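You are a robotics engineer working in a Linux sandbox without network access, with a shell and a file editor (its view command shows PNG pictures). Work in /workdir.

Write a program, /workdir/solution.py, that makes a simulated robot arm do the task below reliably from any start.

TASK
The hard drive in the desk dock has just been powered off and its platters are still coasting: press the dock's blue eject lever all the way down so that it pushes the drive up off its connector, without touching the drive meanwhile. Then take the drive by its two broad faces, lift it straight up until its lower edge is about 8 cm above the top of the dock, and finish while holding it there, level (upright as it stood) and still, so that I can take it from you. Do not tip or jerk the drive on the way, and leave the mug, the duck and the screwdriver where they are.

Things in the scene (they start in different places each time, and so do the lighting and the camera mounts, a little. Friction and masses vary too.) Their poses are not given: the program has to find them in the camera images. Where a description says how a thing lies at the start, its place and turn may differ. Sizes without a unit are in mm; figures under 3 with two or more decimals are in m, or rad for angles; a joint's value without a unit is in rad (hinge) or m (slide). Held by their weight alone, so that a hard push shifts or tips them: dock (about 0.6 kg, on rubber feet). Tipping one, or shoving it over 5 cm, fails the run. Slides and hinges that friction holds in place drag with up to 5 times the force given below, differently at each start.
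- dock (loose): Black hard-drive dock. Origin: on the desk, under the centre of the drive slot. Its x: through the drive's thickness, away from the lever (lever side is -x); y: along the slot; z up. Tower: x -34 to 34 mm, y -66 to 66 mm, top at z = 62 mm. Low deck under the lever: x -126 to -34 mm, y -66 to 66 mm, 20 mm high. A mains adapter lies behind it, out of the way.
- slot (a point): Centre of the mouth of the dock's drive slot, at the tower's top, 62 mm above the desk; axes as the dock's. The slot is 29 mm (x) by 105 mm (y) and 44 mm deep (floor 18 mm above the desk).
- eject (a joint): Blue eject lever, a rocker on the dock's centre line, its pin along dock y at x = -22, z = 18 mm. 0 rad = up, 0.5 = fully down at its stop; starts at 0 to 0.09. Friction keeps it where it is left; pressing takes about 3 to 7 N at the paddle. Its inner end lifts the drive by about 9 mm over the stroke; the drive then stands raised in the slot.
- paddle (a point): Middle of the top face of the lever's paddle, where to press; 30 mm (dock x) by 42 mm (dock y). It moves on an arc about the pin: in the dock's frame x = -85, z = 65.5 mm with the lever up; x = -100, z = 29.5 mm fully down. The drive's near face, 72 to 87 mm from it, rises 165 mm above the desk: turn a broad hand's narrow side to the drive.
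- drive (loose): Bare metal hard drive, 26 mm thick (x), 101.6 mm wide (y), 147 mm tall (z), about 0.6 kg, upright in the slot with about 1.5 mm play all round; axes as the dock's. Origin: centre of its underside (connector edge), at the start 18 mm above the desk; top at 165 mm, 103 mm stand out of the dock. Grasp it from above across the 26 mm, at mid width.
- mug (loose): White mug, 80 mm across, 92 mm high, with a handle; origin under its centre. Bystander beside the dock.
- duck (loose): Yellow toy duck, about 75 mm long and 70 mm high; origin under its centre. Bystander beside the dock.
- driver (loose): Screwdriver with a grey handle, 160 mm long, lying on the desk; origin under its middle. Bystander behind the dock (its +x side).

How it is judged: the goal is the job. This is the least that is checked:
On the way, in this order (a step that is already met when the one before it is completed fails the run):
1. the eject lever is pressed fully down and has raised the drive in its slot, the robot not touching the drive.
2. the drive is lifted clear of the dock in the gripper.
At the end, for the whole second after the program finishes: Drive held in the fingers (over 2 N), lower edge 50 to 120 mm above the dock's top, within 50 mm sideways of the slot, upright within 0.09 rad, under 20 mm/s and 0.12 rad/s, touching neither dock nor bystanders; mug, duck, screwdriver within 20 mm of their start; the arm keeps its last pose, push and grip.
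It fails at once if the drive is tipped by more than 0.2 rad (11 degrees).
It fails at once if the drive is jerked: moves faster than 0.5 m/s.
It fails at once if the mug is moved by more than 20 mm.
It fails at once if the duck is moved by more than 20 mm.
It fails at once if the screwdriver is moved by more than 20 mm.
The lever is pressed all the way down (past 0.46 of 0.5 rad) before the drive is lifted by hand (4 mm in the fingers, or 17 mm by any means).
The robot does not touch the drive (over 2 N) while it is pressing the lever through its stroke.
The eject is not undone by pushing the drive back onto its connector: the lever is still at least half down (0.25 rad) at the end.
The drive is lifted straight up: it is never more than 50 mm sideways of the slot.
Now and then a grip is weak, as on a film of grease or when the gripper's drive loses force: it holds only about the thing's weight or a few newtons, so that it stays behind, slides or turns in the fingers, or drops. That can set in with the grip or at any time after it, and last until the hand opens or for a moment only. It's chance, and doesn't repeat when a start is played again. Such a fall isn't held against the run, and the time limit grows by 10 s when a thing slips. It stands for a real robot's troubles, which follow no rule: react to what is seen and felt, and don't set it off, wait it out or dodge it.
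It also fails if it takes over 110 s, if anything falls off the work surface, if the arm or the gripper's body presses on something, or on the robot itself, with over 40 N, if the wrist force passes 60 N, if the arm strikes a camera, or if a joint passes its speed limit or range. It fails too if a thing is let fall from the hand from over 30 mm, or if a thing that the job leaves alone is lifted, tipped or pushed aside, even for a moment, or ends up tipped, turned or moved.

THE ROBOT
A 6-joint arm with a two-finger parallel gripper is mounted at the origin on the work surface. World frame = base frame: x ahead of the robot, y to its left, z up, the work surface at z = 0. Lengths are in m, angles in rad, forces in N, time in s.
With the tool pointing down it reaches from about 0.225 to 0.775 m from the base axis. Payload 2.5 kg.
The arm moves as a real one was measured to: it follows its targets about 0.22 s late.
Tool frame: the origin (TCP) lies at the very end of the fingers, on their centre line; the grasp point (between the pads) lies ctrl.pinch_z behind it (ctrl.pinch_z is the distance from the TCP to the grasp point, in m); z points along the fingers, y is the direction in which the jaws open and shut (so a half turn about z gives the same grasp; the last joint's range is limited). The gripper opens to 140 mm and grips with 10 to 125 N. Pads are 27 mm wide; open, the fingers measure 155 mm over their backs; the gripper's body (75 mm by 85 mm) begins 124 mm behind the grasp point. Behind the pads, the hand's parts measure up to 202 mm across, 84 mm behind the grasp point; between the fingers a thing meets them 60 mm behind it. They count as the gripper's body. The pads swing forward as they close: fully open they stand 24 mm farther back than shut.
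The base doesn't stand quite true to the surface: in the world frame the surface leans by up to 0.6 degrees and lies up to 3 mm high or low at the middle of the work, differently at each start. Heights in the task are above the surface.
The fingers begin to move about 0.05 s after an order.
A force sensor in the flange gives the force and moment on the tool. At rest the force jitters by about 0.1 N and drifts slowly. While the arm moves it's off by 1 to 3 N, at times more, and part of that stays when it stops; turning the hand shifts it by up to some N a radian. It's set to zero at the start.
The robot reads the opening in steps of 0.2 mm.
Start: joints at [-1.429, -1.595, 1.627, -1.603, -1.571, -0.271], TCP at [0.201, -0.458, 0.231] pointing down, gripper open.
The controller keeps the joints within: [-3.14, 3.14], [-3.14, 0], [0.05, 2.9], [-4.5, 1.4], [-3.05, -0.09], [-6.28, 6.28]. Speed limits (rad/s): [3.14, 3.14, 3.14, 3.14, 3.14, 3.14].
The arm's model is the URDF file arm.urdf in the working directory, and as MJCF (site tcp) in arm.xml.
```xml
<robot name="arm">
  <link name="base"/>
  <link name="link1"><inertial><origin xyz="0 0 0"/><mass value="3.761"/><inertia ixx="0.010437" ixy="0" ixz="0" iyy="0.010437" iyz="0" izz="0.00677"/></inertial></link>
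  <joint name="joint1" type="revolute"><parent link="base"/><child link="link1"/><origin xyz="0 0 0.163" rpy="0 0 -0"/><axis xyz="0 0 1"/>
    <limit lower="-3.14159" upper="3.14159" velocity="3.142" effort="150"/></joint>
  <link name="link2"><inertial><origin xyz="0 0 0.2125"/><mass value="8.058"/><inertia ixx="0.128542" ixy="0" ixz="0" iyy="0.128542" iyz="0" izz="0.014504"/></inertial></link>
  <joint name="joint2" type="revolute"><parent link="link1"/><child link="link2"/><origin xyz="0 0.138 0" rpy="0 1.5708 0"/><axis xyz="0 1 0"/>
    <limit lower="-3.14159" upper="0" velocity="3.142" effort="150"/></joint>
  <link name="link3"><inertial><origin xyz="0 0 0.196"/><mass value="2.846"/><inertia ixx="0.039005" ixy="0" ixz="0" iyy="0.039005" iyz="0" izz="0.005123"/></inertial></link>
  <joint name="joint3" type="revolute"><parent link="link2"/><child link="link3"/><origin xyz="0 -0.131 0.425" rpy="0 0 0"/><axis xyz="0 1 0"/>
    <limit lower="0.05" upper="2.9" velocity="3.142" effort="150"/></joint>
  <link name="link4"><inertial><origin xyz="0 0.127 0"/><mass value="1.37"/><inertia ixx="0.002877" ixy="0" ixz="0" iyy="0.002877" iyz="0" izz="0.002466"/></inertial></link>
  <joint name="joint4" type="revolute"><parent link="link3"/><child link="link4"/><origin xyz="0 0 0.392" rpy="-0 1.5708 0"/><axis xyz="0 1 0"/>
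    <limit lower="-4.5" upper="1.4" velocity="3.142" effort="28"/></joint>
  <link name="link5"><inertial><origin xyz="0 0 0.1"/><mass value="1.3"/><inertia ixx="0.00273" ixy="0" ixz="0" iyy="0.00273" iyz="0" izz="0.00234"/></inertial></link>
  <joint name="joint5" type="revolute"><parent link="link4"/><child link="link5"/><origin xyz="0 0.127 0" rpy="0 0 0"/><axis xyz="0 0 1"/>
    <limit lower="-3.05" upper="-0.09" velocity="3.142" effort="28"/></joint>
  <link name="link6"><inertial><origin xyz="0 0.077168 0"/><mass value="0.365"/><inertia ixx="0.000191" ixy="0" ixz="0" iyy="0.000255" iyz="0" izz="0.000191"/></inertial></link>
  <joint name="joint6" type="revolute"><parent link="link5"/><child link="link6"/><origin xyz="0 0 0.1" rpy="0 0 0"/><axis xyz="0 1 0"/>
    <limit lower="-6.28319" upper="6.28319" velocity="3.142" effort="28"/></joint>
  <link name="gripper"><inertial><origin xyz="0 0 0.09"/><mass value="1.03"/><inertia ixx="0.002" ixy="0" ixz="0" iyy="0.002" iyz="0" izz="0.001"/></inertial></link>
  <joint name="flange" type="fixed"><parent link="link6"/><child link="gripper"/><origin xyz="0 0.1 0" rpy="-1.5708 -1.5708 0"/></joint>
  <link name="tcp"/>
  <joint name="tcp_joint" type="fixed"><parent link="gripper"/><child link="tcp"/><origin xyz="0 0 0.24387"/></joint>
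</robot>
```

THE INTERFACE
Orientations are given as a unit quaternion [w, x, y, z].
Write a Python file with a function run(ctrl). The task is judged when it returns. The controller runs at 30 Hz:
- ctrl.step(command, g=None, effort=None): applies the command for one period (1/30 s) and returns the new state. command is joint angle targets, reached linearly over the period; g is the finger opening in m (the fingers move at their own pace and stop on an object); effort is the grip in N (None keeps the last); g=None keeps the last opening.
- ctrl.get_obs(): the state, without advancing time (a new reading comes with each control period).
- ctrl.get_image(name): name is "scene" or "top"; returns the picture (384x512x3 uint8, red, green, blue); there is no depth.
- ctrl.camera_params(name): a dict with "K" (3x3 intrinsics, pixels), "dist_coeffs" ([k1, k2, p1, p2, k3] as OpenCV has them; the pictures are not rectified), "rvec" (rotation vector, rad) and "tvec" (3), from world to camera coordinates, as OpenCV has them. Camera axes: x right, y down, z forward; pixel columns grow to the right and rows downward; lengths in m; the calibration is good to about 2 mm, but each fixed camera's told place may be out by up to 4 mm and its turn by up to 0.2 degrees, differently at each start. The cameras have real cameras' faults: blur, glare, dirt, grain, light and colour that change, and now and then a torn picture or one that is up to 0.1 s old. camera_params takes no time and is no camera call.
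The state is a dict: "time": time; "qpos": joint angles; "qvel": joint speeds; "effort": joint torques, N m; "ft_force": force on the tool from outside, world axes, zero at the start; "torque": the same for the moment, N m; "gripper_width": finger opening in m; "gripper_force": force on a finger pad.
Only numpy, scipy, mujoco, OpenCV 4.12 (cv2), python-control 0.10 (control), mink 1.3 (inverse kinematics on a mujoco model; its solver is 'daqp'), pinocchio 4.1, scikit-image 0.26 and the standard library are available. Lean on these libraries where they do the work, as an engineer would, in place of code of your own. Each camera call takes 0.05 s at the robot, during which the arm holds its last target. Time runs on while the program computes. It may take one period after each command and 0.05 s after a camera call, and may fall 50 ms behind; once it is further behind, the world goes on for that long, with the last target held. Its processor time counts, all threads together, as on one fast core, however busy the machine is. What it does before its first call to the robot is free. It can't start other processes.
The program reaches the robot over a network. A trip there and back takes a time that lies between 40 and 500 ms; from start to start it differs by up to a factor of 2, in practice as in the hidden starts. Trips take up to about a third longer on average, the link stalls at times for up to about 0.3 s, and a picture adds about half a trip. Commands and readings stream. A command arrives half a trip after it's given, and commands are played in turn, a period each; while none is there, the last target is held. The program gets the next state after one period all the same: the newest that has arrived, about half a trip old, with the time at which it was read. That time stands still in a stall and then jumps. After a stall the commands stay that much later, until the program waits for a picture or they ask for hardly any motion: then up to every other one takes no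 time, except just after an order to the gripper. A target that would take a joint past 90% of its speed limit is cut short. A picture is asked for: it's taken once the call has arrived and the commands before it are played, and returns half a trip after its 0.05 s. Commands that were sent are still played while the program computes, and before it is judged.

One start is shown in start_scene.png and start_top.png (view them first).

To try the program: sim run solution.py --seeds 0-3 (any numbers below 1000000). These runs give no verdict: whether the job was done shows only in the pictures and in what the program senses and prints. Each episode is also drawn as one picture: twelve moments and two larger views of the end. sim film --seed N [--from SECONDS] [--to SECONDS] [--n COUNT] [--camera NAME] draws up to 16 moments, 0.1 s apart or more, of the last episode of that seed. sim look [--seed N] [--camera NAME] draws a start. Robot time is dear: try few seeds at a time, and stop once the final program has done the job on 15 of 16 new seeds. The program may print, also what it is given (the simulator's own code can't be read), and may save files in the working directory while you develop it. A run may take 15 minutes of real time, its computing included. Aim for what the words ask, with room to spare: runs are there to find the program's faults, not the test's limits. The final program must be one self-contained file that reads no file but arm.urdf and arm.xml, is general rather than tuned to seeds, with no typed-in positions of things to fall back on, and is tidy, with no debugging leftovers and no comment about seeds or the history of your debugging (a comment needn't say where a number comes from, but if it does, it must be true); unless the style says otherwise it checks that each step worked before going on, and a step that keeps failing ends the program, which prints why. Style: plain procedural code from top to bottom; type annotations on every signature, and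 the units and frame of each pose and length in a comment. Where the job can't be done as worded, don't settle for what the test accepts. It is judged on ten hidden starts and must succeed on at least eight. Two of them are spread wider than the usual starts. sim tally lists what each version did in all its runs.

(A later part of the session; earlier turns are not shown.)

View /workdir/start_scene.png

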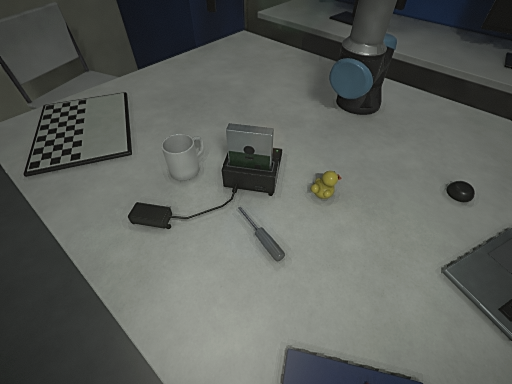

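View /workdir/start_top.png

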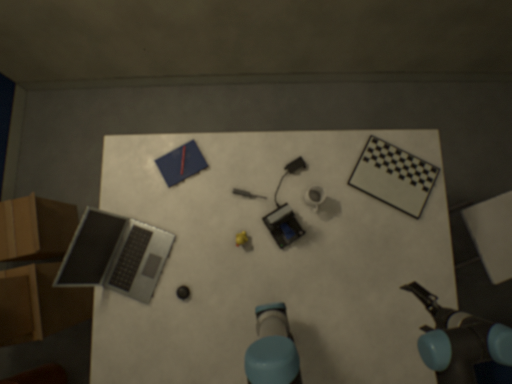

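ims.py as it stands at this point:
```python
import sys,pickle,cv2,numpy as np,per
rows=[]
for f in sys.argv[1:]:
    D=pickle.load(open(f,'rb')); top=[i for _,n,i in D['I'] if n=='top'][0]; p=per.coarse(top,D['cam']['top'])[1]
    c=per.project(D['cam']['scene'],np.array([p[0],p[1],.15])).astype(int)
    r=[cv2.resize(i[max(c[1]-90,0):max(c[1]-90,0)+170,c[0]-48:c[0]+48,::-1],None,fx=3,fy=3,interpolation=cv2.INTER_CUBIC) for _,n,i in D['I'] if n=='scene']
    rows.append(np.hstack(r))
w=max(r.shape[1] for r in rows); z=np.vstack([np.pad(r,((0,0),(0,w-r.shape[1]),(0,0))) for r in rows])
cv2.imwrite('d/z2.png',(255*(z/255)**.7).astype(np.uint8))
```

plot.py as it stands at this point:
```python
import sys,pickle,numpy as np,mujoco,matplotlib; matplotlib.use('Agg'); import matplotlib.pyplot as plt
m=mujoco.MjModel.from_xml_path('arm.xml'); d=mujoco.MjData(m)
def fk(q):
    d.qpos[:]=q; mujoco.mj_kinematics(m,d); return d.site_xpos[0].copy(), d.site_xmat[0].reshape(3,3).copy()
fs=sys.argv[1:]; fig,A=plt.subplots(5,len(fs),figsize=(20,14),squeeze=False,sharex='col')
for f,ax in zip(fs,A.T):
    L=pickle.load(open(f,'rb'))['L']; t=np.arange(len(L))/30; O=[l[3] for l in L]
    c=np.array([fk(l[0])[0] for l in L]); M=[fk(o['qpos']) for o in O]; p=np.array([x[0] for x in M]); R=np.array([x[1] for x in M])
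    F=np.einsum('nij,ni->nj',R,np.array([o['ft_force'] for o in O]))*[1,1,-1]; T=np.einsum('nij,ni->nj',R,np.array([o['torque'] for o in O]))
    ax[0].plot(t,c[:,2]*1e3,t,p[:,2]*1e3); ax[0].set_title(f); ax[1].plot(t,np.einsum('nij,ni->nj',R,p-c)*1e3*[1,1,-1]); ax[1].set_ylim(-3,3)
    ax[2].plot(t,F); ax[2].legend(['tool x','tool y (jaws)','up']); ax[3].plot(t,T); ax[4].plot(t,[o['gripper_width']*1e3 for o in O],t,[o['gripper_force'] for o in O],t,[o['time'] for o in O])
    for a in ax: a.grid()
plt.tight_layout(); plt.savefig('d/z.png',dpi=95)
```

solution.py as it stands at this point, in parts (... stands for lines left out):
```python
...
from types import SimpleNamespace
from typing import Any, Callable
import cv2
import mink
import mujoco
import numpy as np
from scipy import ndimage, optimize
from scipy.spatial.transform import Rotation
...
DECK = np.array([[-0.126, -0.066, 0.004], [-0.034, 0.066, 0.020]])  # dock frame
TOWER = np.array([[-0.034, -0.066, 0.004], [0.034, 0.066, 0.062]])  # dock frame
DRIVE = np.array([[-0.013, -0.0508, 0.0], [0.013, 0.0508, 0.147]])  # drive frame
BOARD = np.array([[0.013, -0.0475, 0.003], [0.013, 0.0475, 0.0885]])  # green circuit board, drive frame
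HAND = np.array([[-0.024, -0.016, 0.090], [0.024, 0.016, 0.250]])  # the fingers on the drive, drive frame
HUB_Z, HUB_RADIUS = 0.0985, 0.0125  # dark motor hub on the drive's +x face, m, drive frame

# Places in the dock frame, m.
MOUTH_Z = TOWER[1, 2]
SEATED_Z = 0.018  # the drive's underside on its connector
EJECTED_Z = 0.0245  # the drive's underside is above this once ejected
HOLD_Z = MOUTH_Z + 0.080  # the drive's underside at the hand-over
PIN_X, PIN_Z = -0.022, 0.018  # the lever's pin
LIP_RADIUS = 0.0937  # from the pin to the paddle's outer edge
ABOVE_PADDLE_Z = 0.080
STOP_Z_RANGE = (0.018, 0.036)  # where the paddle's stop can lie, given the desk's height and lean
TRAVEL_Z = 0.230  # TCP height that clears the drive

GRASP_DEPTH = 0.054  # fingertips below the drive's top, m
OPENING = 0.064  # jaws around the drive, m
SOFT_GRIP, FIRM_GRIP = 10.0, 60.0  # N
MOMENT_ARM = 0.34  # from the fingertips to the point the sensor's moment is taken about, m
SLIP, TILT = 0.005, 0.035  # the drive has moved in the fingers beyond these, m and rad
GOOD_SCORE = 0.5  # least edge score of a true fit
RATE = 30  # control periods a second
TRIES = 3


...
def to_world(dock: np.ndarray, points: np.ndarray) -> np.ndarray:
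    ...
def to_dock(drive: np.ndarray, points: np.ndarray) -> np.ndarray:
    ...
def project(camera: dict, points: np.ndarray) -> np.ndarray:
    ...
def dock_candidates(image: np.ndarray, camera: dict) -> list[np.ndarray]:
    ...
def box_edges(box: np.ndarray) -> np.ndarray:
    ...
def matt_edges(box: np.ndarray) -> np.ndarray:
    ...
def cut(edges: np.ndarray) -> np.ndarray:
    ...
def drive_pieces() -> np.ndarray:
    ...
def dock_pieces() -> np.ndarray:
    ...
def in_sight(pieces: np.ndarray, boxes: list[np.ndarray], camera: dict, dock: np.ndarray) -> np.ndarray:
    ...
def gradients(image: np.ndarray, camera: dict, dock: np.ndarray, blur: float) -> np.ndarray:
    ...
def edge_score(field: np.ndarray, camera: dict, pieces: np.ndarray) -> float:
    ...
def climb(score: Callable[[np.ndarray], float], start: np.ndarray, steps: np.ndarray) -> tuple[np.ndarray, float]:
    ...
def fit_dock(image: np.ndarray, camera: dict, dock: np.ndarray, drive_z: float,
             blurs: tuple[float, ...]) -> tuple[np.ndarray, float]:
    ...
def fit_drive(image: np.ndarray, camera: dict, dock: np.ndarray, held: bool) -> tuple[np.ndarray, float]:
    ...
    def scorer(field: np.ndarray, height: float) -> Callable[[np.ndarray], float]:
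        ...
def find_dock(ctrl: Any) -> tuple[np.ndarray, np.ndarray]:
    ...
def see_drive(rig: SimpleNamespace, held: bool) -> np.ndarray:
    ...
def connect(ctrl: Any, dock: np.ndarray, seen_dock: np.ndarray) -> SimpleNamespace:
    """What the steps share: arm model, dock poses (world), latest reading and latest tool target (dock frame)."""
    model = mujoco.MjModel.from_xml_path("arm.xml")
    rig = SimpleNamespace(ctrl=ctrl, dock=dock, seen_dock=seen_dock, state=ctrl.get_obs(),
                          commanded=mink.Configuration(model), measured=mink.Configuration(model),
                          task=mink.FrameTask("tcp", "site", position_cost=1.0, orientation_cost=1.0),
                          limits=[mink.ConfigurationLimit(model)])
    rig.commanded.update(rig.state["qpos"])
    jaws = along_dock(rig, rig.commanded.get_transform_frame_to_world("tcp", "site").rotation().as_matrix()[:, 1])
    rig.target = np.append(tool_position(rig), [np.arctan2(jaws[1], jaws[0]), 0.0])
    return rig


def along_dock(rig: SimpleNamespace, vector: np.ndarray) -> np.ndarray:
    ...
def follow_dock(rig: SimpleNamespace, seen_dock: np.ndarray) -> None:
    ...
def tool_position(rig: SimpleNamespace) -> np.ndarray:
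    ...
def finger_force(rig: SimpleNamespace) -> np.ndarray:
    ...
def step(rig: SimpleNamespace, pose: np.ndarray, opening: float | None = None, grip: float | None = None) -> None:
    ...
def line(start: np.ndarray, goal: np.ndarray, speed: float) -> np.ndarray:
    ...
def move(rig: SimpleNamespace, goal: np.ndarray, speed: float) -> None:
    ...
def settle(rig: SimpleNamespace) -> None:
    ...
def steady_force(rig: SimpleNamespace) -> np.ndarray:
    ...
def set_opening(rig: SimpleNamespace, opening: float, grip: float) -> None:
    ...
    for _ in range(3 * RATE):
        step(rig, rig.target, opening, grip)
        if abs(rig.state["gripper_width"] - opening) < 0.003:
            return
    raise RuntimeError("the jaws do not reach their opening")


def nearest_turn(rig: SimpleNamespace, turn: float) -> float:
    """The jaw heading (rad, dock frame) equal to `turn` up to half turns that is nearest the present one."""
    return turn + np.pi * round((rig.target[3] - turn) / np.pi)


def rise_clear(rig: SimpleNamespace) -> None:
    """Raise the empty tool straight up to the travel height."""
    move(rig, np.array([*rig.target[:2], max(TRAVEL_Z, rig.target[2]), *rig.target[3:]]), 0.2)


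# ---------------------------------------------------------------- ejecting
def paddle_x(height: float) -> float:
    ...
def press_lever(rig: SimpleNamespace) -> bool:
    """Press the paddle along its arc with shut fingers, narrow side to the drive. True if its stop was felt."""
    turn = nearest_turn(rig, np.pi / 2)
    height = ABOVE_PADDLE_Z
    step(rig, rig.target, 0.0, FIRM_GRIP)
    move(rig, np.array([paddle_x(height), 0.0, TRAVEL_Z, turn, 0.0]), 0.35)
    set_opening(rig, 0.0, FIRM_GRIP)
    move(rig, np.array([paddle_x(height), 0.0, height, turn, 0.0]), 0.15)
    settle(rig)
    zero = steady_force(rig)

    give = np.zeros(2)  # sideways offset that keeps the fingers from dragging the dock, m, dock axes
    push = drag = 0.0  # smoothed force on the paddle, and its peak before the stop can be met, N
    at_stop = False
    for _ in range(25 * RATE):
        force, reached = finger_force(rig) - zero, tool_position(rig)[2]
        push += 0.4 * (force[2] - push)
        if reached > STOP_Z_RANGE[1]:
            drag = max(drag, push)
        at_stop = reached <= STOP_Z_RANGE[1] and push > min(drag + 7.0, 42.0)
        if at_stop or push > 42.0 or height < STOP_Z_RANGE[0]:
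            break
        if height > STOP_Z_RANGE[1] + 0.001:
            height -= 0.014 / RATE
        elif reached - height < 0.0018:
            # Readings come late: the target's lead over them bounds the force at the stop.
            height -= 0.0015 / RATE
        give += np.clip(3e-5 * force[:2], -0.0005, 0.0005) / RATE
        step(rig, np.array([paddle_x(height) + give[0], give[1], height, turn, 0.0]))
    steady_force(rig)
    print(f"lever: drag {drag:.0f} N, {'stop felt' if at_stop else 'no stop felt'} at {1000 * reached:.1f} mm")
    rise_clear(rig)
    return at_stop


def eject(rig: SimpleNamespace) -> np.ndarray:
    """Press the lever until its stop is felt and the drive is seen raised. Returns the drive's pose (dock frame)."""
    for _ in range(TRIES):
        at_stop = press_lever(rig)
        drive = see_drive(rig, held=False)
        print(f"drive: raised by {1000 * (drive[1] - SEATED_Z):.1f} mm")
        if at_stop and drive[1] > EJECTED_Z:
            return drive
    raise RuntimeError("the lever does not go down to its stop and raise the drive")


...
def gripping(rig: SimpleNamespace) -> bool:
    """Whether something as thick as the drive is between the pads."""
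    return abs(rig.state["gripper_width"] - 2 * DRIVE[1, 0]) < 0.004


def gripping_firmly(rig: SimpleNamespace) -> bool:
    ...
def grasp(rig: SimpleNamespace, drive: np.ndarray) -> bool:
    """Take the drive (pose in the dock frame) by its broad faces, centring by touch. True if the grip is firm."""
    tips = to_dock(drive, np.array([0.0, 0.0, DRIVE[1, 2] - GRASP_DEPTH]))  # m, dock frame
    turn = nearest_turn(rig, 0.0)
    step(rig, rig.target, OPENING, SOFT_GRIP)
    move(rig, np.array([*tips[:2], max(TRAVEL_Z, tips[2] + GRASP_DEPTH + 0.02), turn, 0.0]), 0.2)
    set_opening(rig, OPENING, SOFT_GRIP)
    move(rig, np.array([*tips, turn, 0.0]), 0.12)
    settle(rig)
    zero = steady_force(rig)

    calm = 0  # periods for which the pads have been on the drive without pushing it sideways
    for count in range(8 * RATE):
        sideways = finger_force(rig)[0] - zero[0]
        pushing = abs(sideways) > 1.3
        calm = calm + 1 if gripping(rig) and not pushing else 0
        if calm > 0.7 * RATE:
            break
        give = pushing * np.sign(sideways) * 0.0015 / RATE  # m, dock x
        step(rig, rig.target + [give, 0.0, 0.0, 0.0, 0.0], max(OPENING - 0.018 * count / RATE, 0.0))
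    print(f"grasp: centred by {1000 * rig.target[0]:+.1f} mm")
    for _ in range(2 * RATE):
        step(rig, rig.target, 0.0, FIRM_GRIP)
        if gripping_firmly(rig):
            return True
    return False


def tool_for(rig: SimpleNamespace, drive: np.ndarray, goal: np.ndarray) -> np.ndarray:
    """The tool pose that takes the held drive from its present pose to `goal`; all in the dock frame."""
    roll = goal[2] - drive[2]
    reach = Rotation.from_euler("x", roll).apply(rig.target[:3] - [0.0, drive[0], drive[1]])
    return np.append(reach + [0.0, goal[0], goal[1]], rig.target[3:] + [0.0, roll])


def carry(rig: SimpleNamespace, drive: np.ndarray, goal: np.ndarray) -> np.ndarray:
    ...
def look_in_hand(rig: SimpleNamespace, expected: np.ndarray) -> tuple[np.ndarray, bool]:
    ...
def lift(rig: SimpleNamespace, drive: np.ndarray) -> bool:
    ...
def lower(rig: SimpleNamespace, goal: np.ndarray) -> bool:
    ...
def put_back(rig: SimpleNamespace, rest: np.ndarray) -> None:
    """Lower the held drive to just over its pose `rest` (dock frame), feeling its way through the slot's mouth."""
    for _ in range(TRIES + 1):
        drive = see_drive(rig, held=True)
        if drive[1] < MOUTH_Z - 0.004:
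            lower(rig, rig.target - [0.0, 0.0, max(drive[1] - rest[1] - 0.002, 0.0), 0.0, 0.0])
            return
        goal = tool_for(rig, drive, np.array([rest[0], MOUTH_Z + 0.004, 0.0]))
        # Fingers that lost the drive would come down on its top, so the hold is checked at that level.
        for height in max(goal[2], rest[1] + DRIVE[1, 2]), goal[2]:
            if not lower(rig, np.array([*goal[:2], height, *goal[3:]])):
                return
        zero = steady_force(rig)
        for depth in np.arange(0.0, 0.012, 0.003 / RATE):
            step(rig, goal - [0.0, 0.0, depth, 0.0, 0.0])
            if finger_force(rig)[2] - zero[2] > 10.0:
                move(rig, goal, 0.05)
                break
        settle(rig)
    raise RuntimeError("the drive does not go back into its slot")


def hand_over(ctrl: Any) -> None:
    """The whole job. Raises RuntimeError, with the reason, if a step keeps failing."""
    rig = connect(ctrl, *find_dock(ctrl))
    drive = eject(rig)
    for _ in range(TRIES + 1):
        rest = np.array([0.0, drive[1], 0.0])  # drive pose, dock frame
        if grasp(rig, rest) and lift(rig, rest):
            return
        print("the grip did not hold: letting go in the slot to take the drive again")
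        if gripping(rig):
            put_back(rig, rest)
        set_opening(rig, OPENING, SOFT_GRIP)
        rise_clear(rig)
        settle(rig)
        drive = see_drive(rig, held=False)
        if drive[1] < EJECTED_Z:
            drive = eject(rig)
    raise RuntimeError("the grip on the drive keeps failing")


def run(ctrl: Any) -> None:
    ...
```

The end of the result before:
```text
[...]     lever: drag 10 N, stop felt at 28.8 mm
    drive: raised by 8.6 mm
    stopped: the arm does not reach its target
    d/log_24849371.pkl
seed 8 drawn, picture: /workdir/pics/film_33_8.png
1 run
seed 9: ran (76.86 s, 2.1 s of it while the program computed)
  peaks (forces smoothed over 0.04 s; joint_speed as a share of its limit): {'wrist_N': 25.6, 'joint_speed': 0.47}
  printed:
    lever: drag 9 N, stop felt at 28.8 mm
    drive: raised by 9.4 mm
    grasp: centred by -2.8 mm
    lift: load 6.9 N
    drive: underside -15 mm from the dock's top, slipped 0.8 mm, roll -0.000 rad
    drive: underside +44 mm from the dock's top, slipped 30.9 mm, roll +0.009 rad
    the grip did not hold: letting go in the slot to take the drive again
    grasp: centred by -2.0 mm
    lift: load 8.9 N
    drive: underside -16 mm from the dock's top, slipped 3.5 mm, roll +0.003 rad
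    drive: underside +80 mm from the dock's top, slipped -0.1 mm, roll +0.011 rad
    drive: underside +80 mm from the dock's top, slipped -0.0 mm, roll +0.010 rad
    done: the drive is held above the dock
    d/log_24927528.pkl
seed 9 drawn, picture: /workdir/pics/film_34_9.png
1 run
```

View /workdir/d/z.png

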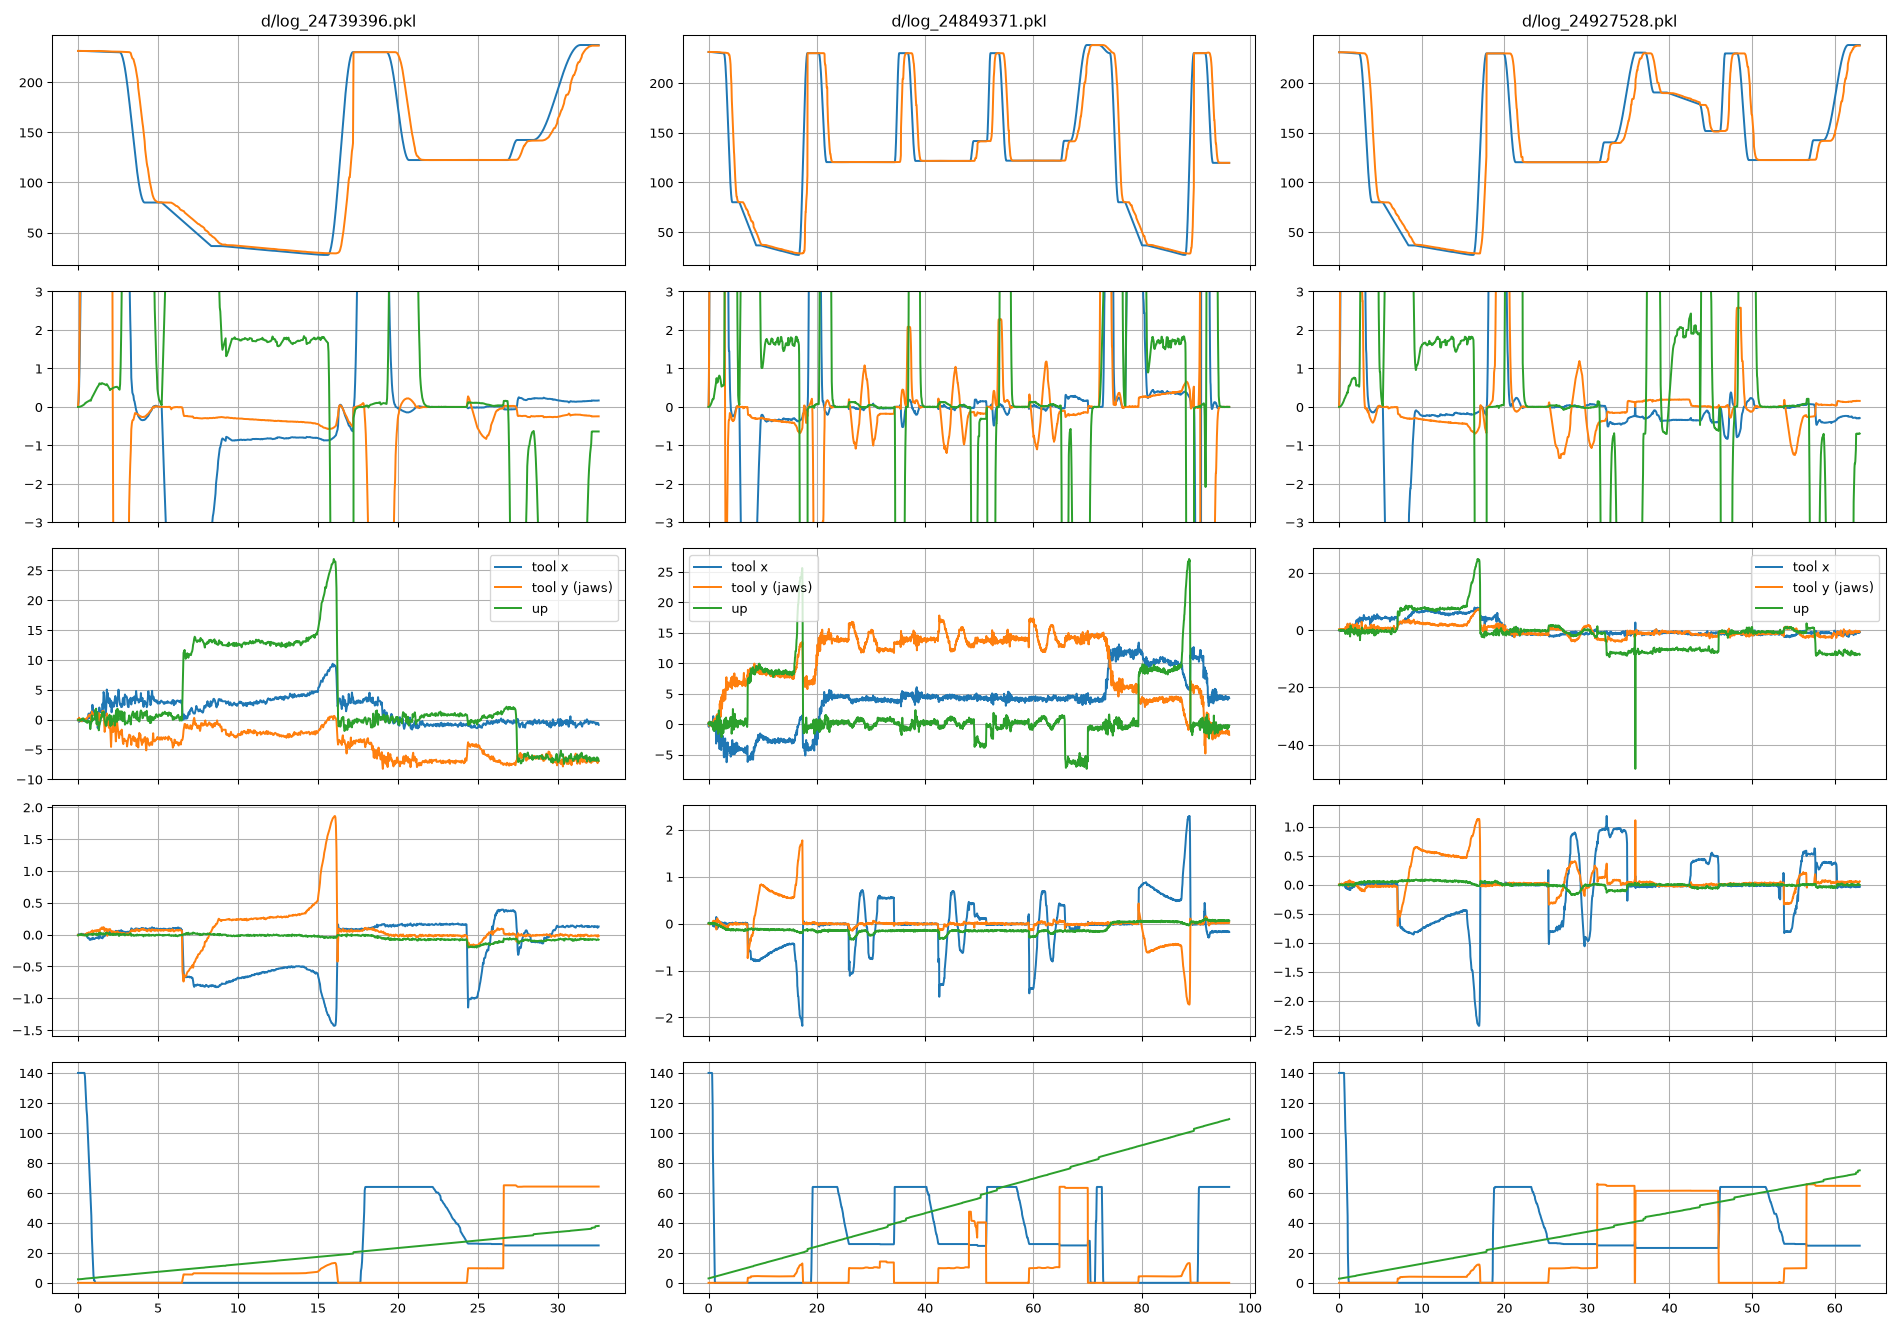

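```bash
cd /workdir; python - <<'E'
import pickle,numpy as np
np.set_printoptions(precision=3,suppress=True,linewidth=200)
L=pickle.load(open('d/log_24849371.pkl','rb'))['L']
for l in L[-100::6]: print(round(l[3]['time'],2),l[0],l[3]['qpos']-l[0],l[3]['qvel'])
print(np.array([l[0][5] for l in L[::100]]))
E
python ims.py d/log_24849371.pkl d/log_24927528.pkl
```

View /workdir/d/z2.png

```text
105.92 [-0.55  -1.804  2.068 -1.831 -1.482  6.283] [ 0.001 -0.032 -0.207  0.238 -0.    -0.006] [-0.01  -0.003  0.162 -0.16  -0.    -0.001]
106.15 [-0.55  -1.796  2.089 -1.86  -1.482  6.283] [ 0.    -0.037 -0.179  0.217 -0.    -0.006] [-0.001  0.021  0.246 -0.266 -0.002  0.   ]
106.36 [-0.55  -1.795  2.092 -1.864 -1.482  6.283] [ 0.    -0.032 -0.127  0.159 -0.    -0.006] [ 0.     0.039  0.271 -0.31   0.001 -0.002]
106.5 [-0.55  -1.795  2.092 -1.864 -1.482  6.283] [ 0.    -0.025 -0.09   0.115 -0.    -0.006] [-0.     0.053  0.253 -0.306  0.     0.002]
106.7 [-0.55  -1.795  2.092 -1.864 -1.482  6.283] [-0.    -0.014 -0.045  0.059 -0.    -0.006] [-0.     0.055  0.193 -0.248  0.001  0.001]
106.83 [-0.55  -1.795  2.092 -1.864 -1.482  6.283] [-0.    -0.008 -0.023  0.03  -0.    -0.006] [-0.001  0.044  0.135 -0.178  0.001  0.   ]
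107.03 [-0.55  -1.795  2.092 -1.864 -1.482  6.283] [-0.    -0.002 -0.005  0.007 -0.    -0.006] [ 0.     0.014  0.045 -0.058  0.     0.001]
107.31 [-0.55  -1.795  2.092 -1.864 -1.482  6.283] [ 0.    -0.    -0.     0.001  0.    -0.006] [ 0.001  0.002  0.003 -0.007  0.002 -0.001]
107.56 [-0.55  -1.795  2.092 -1.864 -1.482  6.283] [ 0.    -0.    -0.     0.     0.    -0.006] [-0.001 -0.     0.001 -0.001 -0.001  0.   ]
107.75 [-0.55  -1.795  2.092 -1.864 -1.482  6.283] [-0.     0.    -0.     0.    -0.    -0.006] [-0.001  0.     0.001 -0.001  0.     0.001]
107.93 [-0.55  -1.795  2.092 -1.864 -1.482  6.283] [ 0.     0.    -0.    -0.     0.    -0.006] [ 0.001 -0.002 -0.     0.001 -0.001  0.   ]
108.16 [-0.55  -1.795  2.092 -1.864 -1.482  6.283] [-0.     0.     0.    -0.     0.    -0.006] [-0.    -0.    -0.002  0.002  0.001  0.   ]
108.34 [-0.55  -1.795  2.092 -1.864 -1.482  6.283] [ 0.     0.     0.    -0.     0.    -0.006] [ 0.    -0.002  0.001  0.     0.001  0.002]
108.49 [-0.55  -1.795  2.092 -1.864 -1.482  6.283] [ 0.     0.     0.    -0.    -0.    -0.006] [ 0.001  0.002 -0.001  0.    -0.    -0.   ]
108.73 [-0.55  -1.795  2.092 -1.864 -1.482  6.283] [ 0.    -0.     0.    -0.    -0.    -0.006] [-0.001  0.001  0.     0.     0.     0.001]
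108.83 [-0.55  -1.795  2.092 -1.864 -1.482  6.283] [ 0.     0.     0.    -0.    -0.    -0.006] [ 0.    -0.001  0.001 -0.001 -0.001  0.001]
109.03 [-0.55  -1.795  2.092 -1.864 -1.482  6.283] [ 0.     0.     0.    -0.    -0.    -0.006] [-0.    -0.001  0.001 -0.001  0.001  0.001]
[-0.271  2.152  2.135  2.114  2.112  2.111  3.735  3.846  3.847  3.847  3.848  3.847  3.846  3.848  3.848  3.849  3.849  3.846  3.847  3.847  3.848  3.848  4.806  5.285  5.247  5.245  5.244  5.336
  6.283]
```

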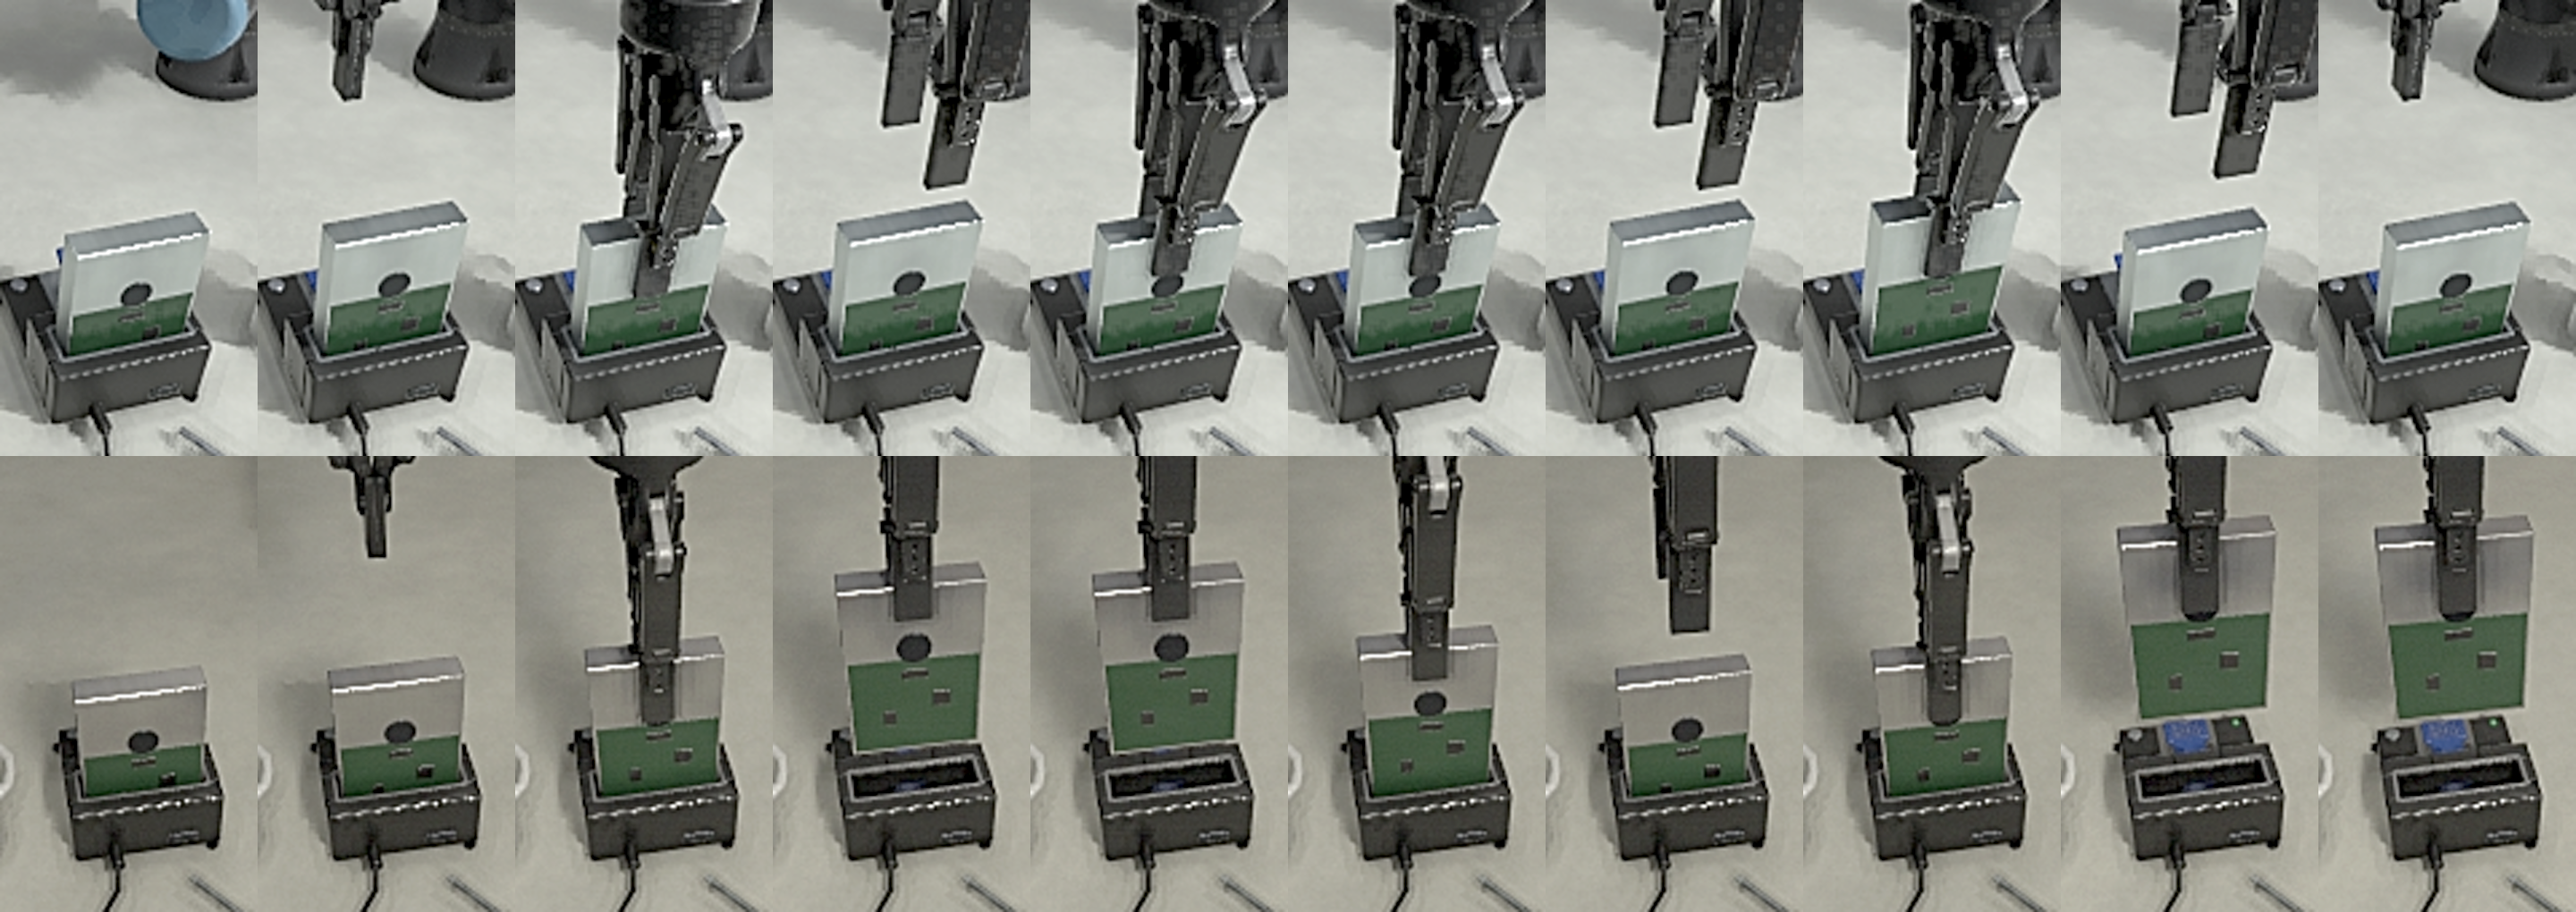

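```bash
cd /workdir; python - <<'E'
s=open('solution.py').read()
def R(a,b):
    global s
    assert s.count(a)==1,(a,s.count(a)); s=s.replace(a,b)
a=s.index('def nearest_turn'); b=s.index('def rise_clear'); s=s[:a]+s[b:]
R('''EJECTED_Z = 0.0245  # the drive's underside is above this once ejected
''','''EJECTED_Z = 0.027  # the drive's underside with the lever down
RAISED_Z = 0.0245  # the least height of its underside that shows it ejected
''')
R('drive[1] > EJECTED_Z','drive[1] > RAISED_Z')
R('''TRAVEL_Z = 0.230  # TCP height that clears the drive

''','''TRAVEL_Z = 0.220  # TCP height that clears the drive

PRESS_TURN, GRASP_TURN = -np.pi / 2, -np.pi  # jaws along and across the slot, rad, dock frame
''')
R('TRIES = 3\n','TRIES, GRASP_TRIES = 3, 5\n')
R('''    rig.commanded.update(rig.state["qpos"])
    jaws = along_dock(rig, rig.commanded.get_transform_frame_to_world("tcp", "site").rotation().as_matrix()[:, 1])
    rig.target = np.append(tool_position(rig), [np.arctan2(jaws[1], jaws[0]), 0.0])
''','''    rig.commanded.update(rig.state["qpos"])
    jaws = rig.commanded.get_transform_frame_to_world("tcp", "site").rotation().as_matrix()[:, 1]  # world axes
    rig.target = np.append(tool_position(rig), [np.arctan2(jaws[1], jaws[0]) - dock[3], 0.0])
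    rig.creep_z = STOP_Z_RANGE[1]  # below this the paddle's stop may be met, m, dock frame
    rig.centre_x = 0.0  # the drive's mid-plane as last felt, m, dock frame
''')
R('''    turn = nearest_turn(rig, np.pi / 2)
''','')
R('''    turn = nearest_turn(rig, 0.0)
''','')
R('TRAVEL_Z, turn, 0.0]), 0.35','TRAVEL_Z, PRESS_TURN, 0.0]), 0.35')
R('0.0, height, turn, 0.0]), 0.15','0.0, height, PRESS_TURN, 0.0]), 0.15')
R('give[1], height, turn, 0.0','give[1], height, PRESS_TURN, 0.0')
R('if reached > STOP_Z_RANGE[1]:','if reached > rig.creep_z:')
R('reached <= STOP_Z_RANGE[1] and push > min(drag + 7.0, 42.0)','reached <= rig.creep_z and push > min(drag + 7.0, MAX_PUSH)')
R('push > 42.0','push > MAX_PUSH')
R('height > STOP_Z_RANGE[1] + 0.001','height > rig.creep_z + 0.001')
R('''    at_stop = False
''','')
R('''    rise_clear(rig)
    return at_stop
''','''    rig.creep_z = reached + 0.004 if at_stop else STOP_Z_RANGE[1]
    rise_clear(rig)
    return at_stop
''')
R('MOMENT_ARM = ','MAX_PUSH = 42.0  # on the paddle, N\nMOMENT_ARM = ')
R('''    """Whether something as thick as the drive is between the pads."""
    return abs(rig.state["gripper_width"] - 2 * DRIVE[1, 0]) < 0.004
''','''    """Whether the pads are on something about as thick as the drive; held by their tips, it reads thinner."""
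    return 0.016 < rig.state["gripper_width"] < 0.029
''')
a=s.index('    tips = to_dock(drive'); b=s.index('def tool_for')
s=s[:a]+'''    tips = np.array([rig.centre_x, drive[0], drive[1] + DRIVE[1, 2] - GRASP_DEPTH])  # m, dock frame
    step(rig, rig.target, OPENING, SOFT_GRIP)
    move(rig, np.array([*tips[:2], rig.target[2], GRASP_TURN, 0.0]), 0.2)
    set_opening(rig, OPENING, SOFT_GRIP)
    move(rig, np.array([*tips, GRASP_TURN, 0.0]), 0.12)
    settle(rig)
    zero = steady_force(rig)

    calm = 0  # periods for which the pads have been on the drive without pushing it sideways
    for count in range(8 * RATE):
        sideways = finger_force(rig)[0] - zero[0]
        calm = calm + 1 if gripping(rig) and abs(sideways) < 1.3 else 0
        if calm > RATE // 2:
            break
        give = np.clip(3e-4 * sideways, -0.002, 0.002) / RATE  # m, dock x
        opening = np.interp(count / RATE, [0.0, 0.3, 1.8, 2.0], [OPENING, 0.044, 0.020, 0.0])  # m; slow near the faces
        step(rig, rig.target + [give, 0.0, 0.0, 0.0, 0.0], opening)
    rig.centre_x = rig.target[0]
    print(f"grasp: centred by {1000 * rig.centre_x:+.1f} mm")
    for _ in range(int(1.5 * RATE)):
        step(rig, rig.target, 0.0, FIRM_GRIP)
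        if gripping_firmly(rig):
            return True
    return False


'''+s[b:]
R('rest[1] - 0.002','rest[1] - 0.003')
a=s.index('    for _ in range(TRIES + 1):\n        rest ='); b=s.index('def run(')
s=s[:a]+'''    for _ in range(GRASP_TRIES):
        # On the lever the drive leans in its play, which makes it look a little higher than it is.
        on_lever = drive[1] < EJECTED_Z + 0.006
        rest = np.array([0.0, EJECTED_Z, 0.0]) if on_lever else np.array([drive[0], drive[1], 0.0])  # dock frame
        if grasp(rig, rest):
            if lift(rig, rest):
                return
            put_back(rig, rest)
        print("the grip did not hold: taking the drive again")
        set_opening(rig, OPENING, SOFT_GRIP)
        rise_clear(rig)
        drive = see_drive(rig, held=False)
        if drive[1] < RAISED_Z:
            drive = eject(rig)
    raise RuntimeError("the grip on the drive keeps failing")


'''+s[b:]
R('''    for _ in range(TRIES + 1):
        drive = see_drive(rig, held=True)
''','''    for _ in range(TRIES + 1):
        if not gripping(rig):
            return
        drive = see_drive(rig, held=True)
''')
open('solution.py','w').write(s)
E
mv d/log_* d/old
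mk(){ (cat solution.py log_part.py; echo "_MODE=$2;_Z=$3"; cat fault_part.py) > $1; }
mk f2.py 10 .232; mk f3.py 1 .20
(cat solution.py log_part.py; cat <<'E'
_fd=find_dock
def find_dock(c):
    d,s=_fd(c); d[:3]=to_world(d,np.array([.006,.004,0])); return d,s
E
) > f4.py
sim run f2.py --seeds 11-11; sim run f3.py --seeds 12-12; sim run f4.py --seeds 21-21; python plot.py d/log_*.pkl
```

View /workdir/d/z.png

```text
seed 11: ran (46.68 s, 2.31 s of it while the program computed)
  peaks (forces smoothed over 0.04 s; joint_speed as a share of its limit): {'wrist_N': 36.62, 'joint_speed': 0.4}
  printed:
    lever: drag 12 N, stop felt at 25.2 mm
    drive: raised by 9.3 mm
    grasp: centred by +1.2 mm
    lift: load 10.6 N
    drive: underside -17 mm from the dock's top, slipped 1.7 mm, roll -0.004 rad
    the grip did not hold: taking the drive again
    stopped: the drive is not to be seen upright in or over its slot
    d/log_25042220.pkl
seed 11 drawn, picture: /workdir/pics/film_35_11.png
1 run
seed 12: ran (46.9 s, 1.92 s of it while the program computed)
  peaks (forces smoothed over 0.04 s; joint_speed as a share of its limit): {'wrist_N': 32.64, 'joint_speed': 0.4}
  printed:
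    lever: drag 14 N, stop felt at 28.9 mm
    drive: raised by 11.1 mm
    grasp: centred by -1.0 mm
    lift: load 9.0 N
    drive: underside -14 mm from the dock's top, slipped -0.6 mm, roll -0.027 rad
    drive: underside +69 mm from the dock's top, slipped 6.6 mm, roll -0.021 rad
    drive: underside +69 mm from the dock's top, slipped -0.0 mm, roll -0.021 rad
    drive: underside +80 mm from the dock's top, slipped 0.5 mm, roll +0.012 rad
    drive: underside +80 mm from the dock's top, slipped -0.0 mm, roll +0.012 rad
    done: the drive is held above the dock
    d/log_25086342.pkl
seed 12 drawn, picture: /workdir/pics/film_36_12.png
1 run
seed 21: ran (41.35 s, 1.54 s of it while the program computed)
  peaks (forces smoothed over 0.04 s; joint_speed as a share of its limit): {'wrist_N': 30.5, 'joint_speed': 0.4}
  printed:
    lever: drag 15 N, stop felt at 31.4 mm
    drive: raised by 10.7 mm
    grasp: centred by -4.5 mm
    lift: load 3.8 N
    drive: underside -15 mm from the dock's top, slipped 0.1 mm, roll -0.008 rad
    drive: underside +81 mm from the dock's top, slipped -1.3 mm, roll -0.005 rad
    drive: underside +81 mm from the dock's top, slipped -0.0 mm, roll -0.006 rad
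    done: the drive is held above the dock
    d/log_25131449.pkl
seed 21 drawn, picture: /workdir/pics/film_37_21.png
1 run
```

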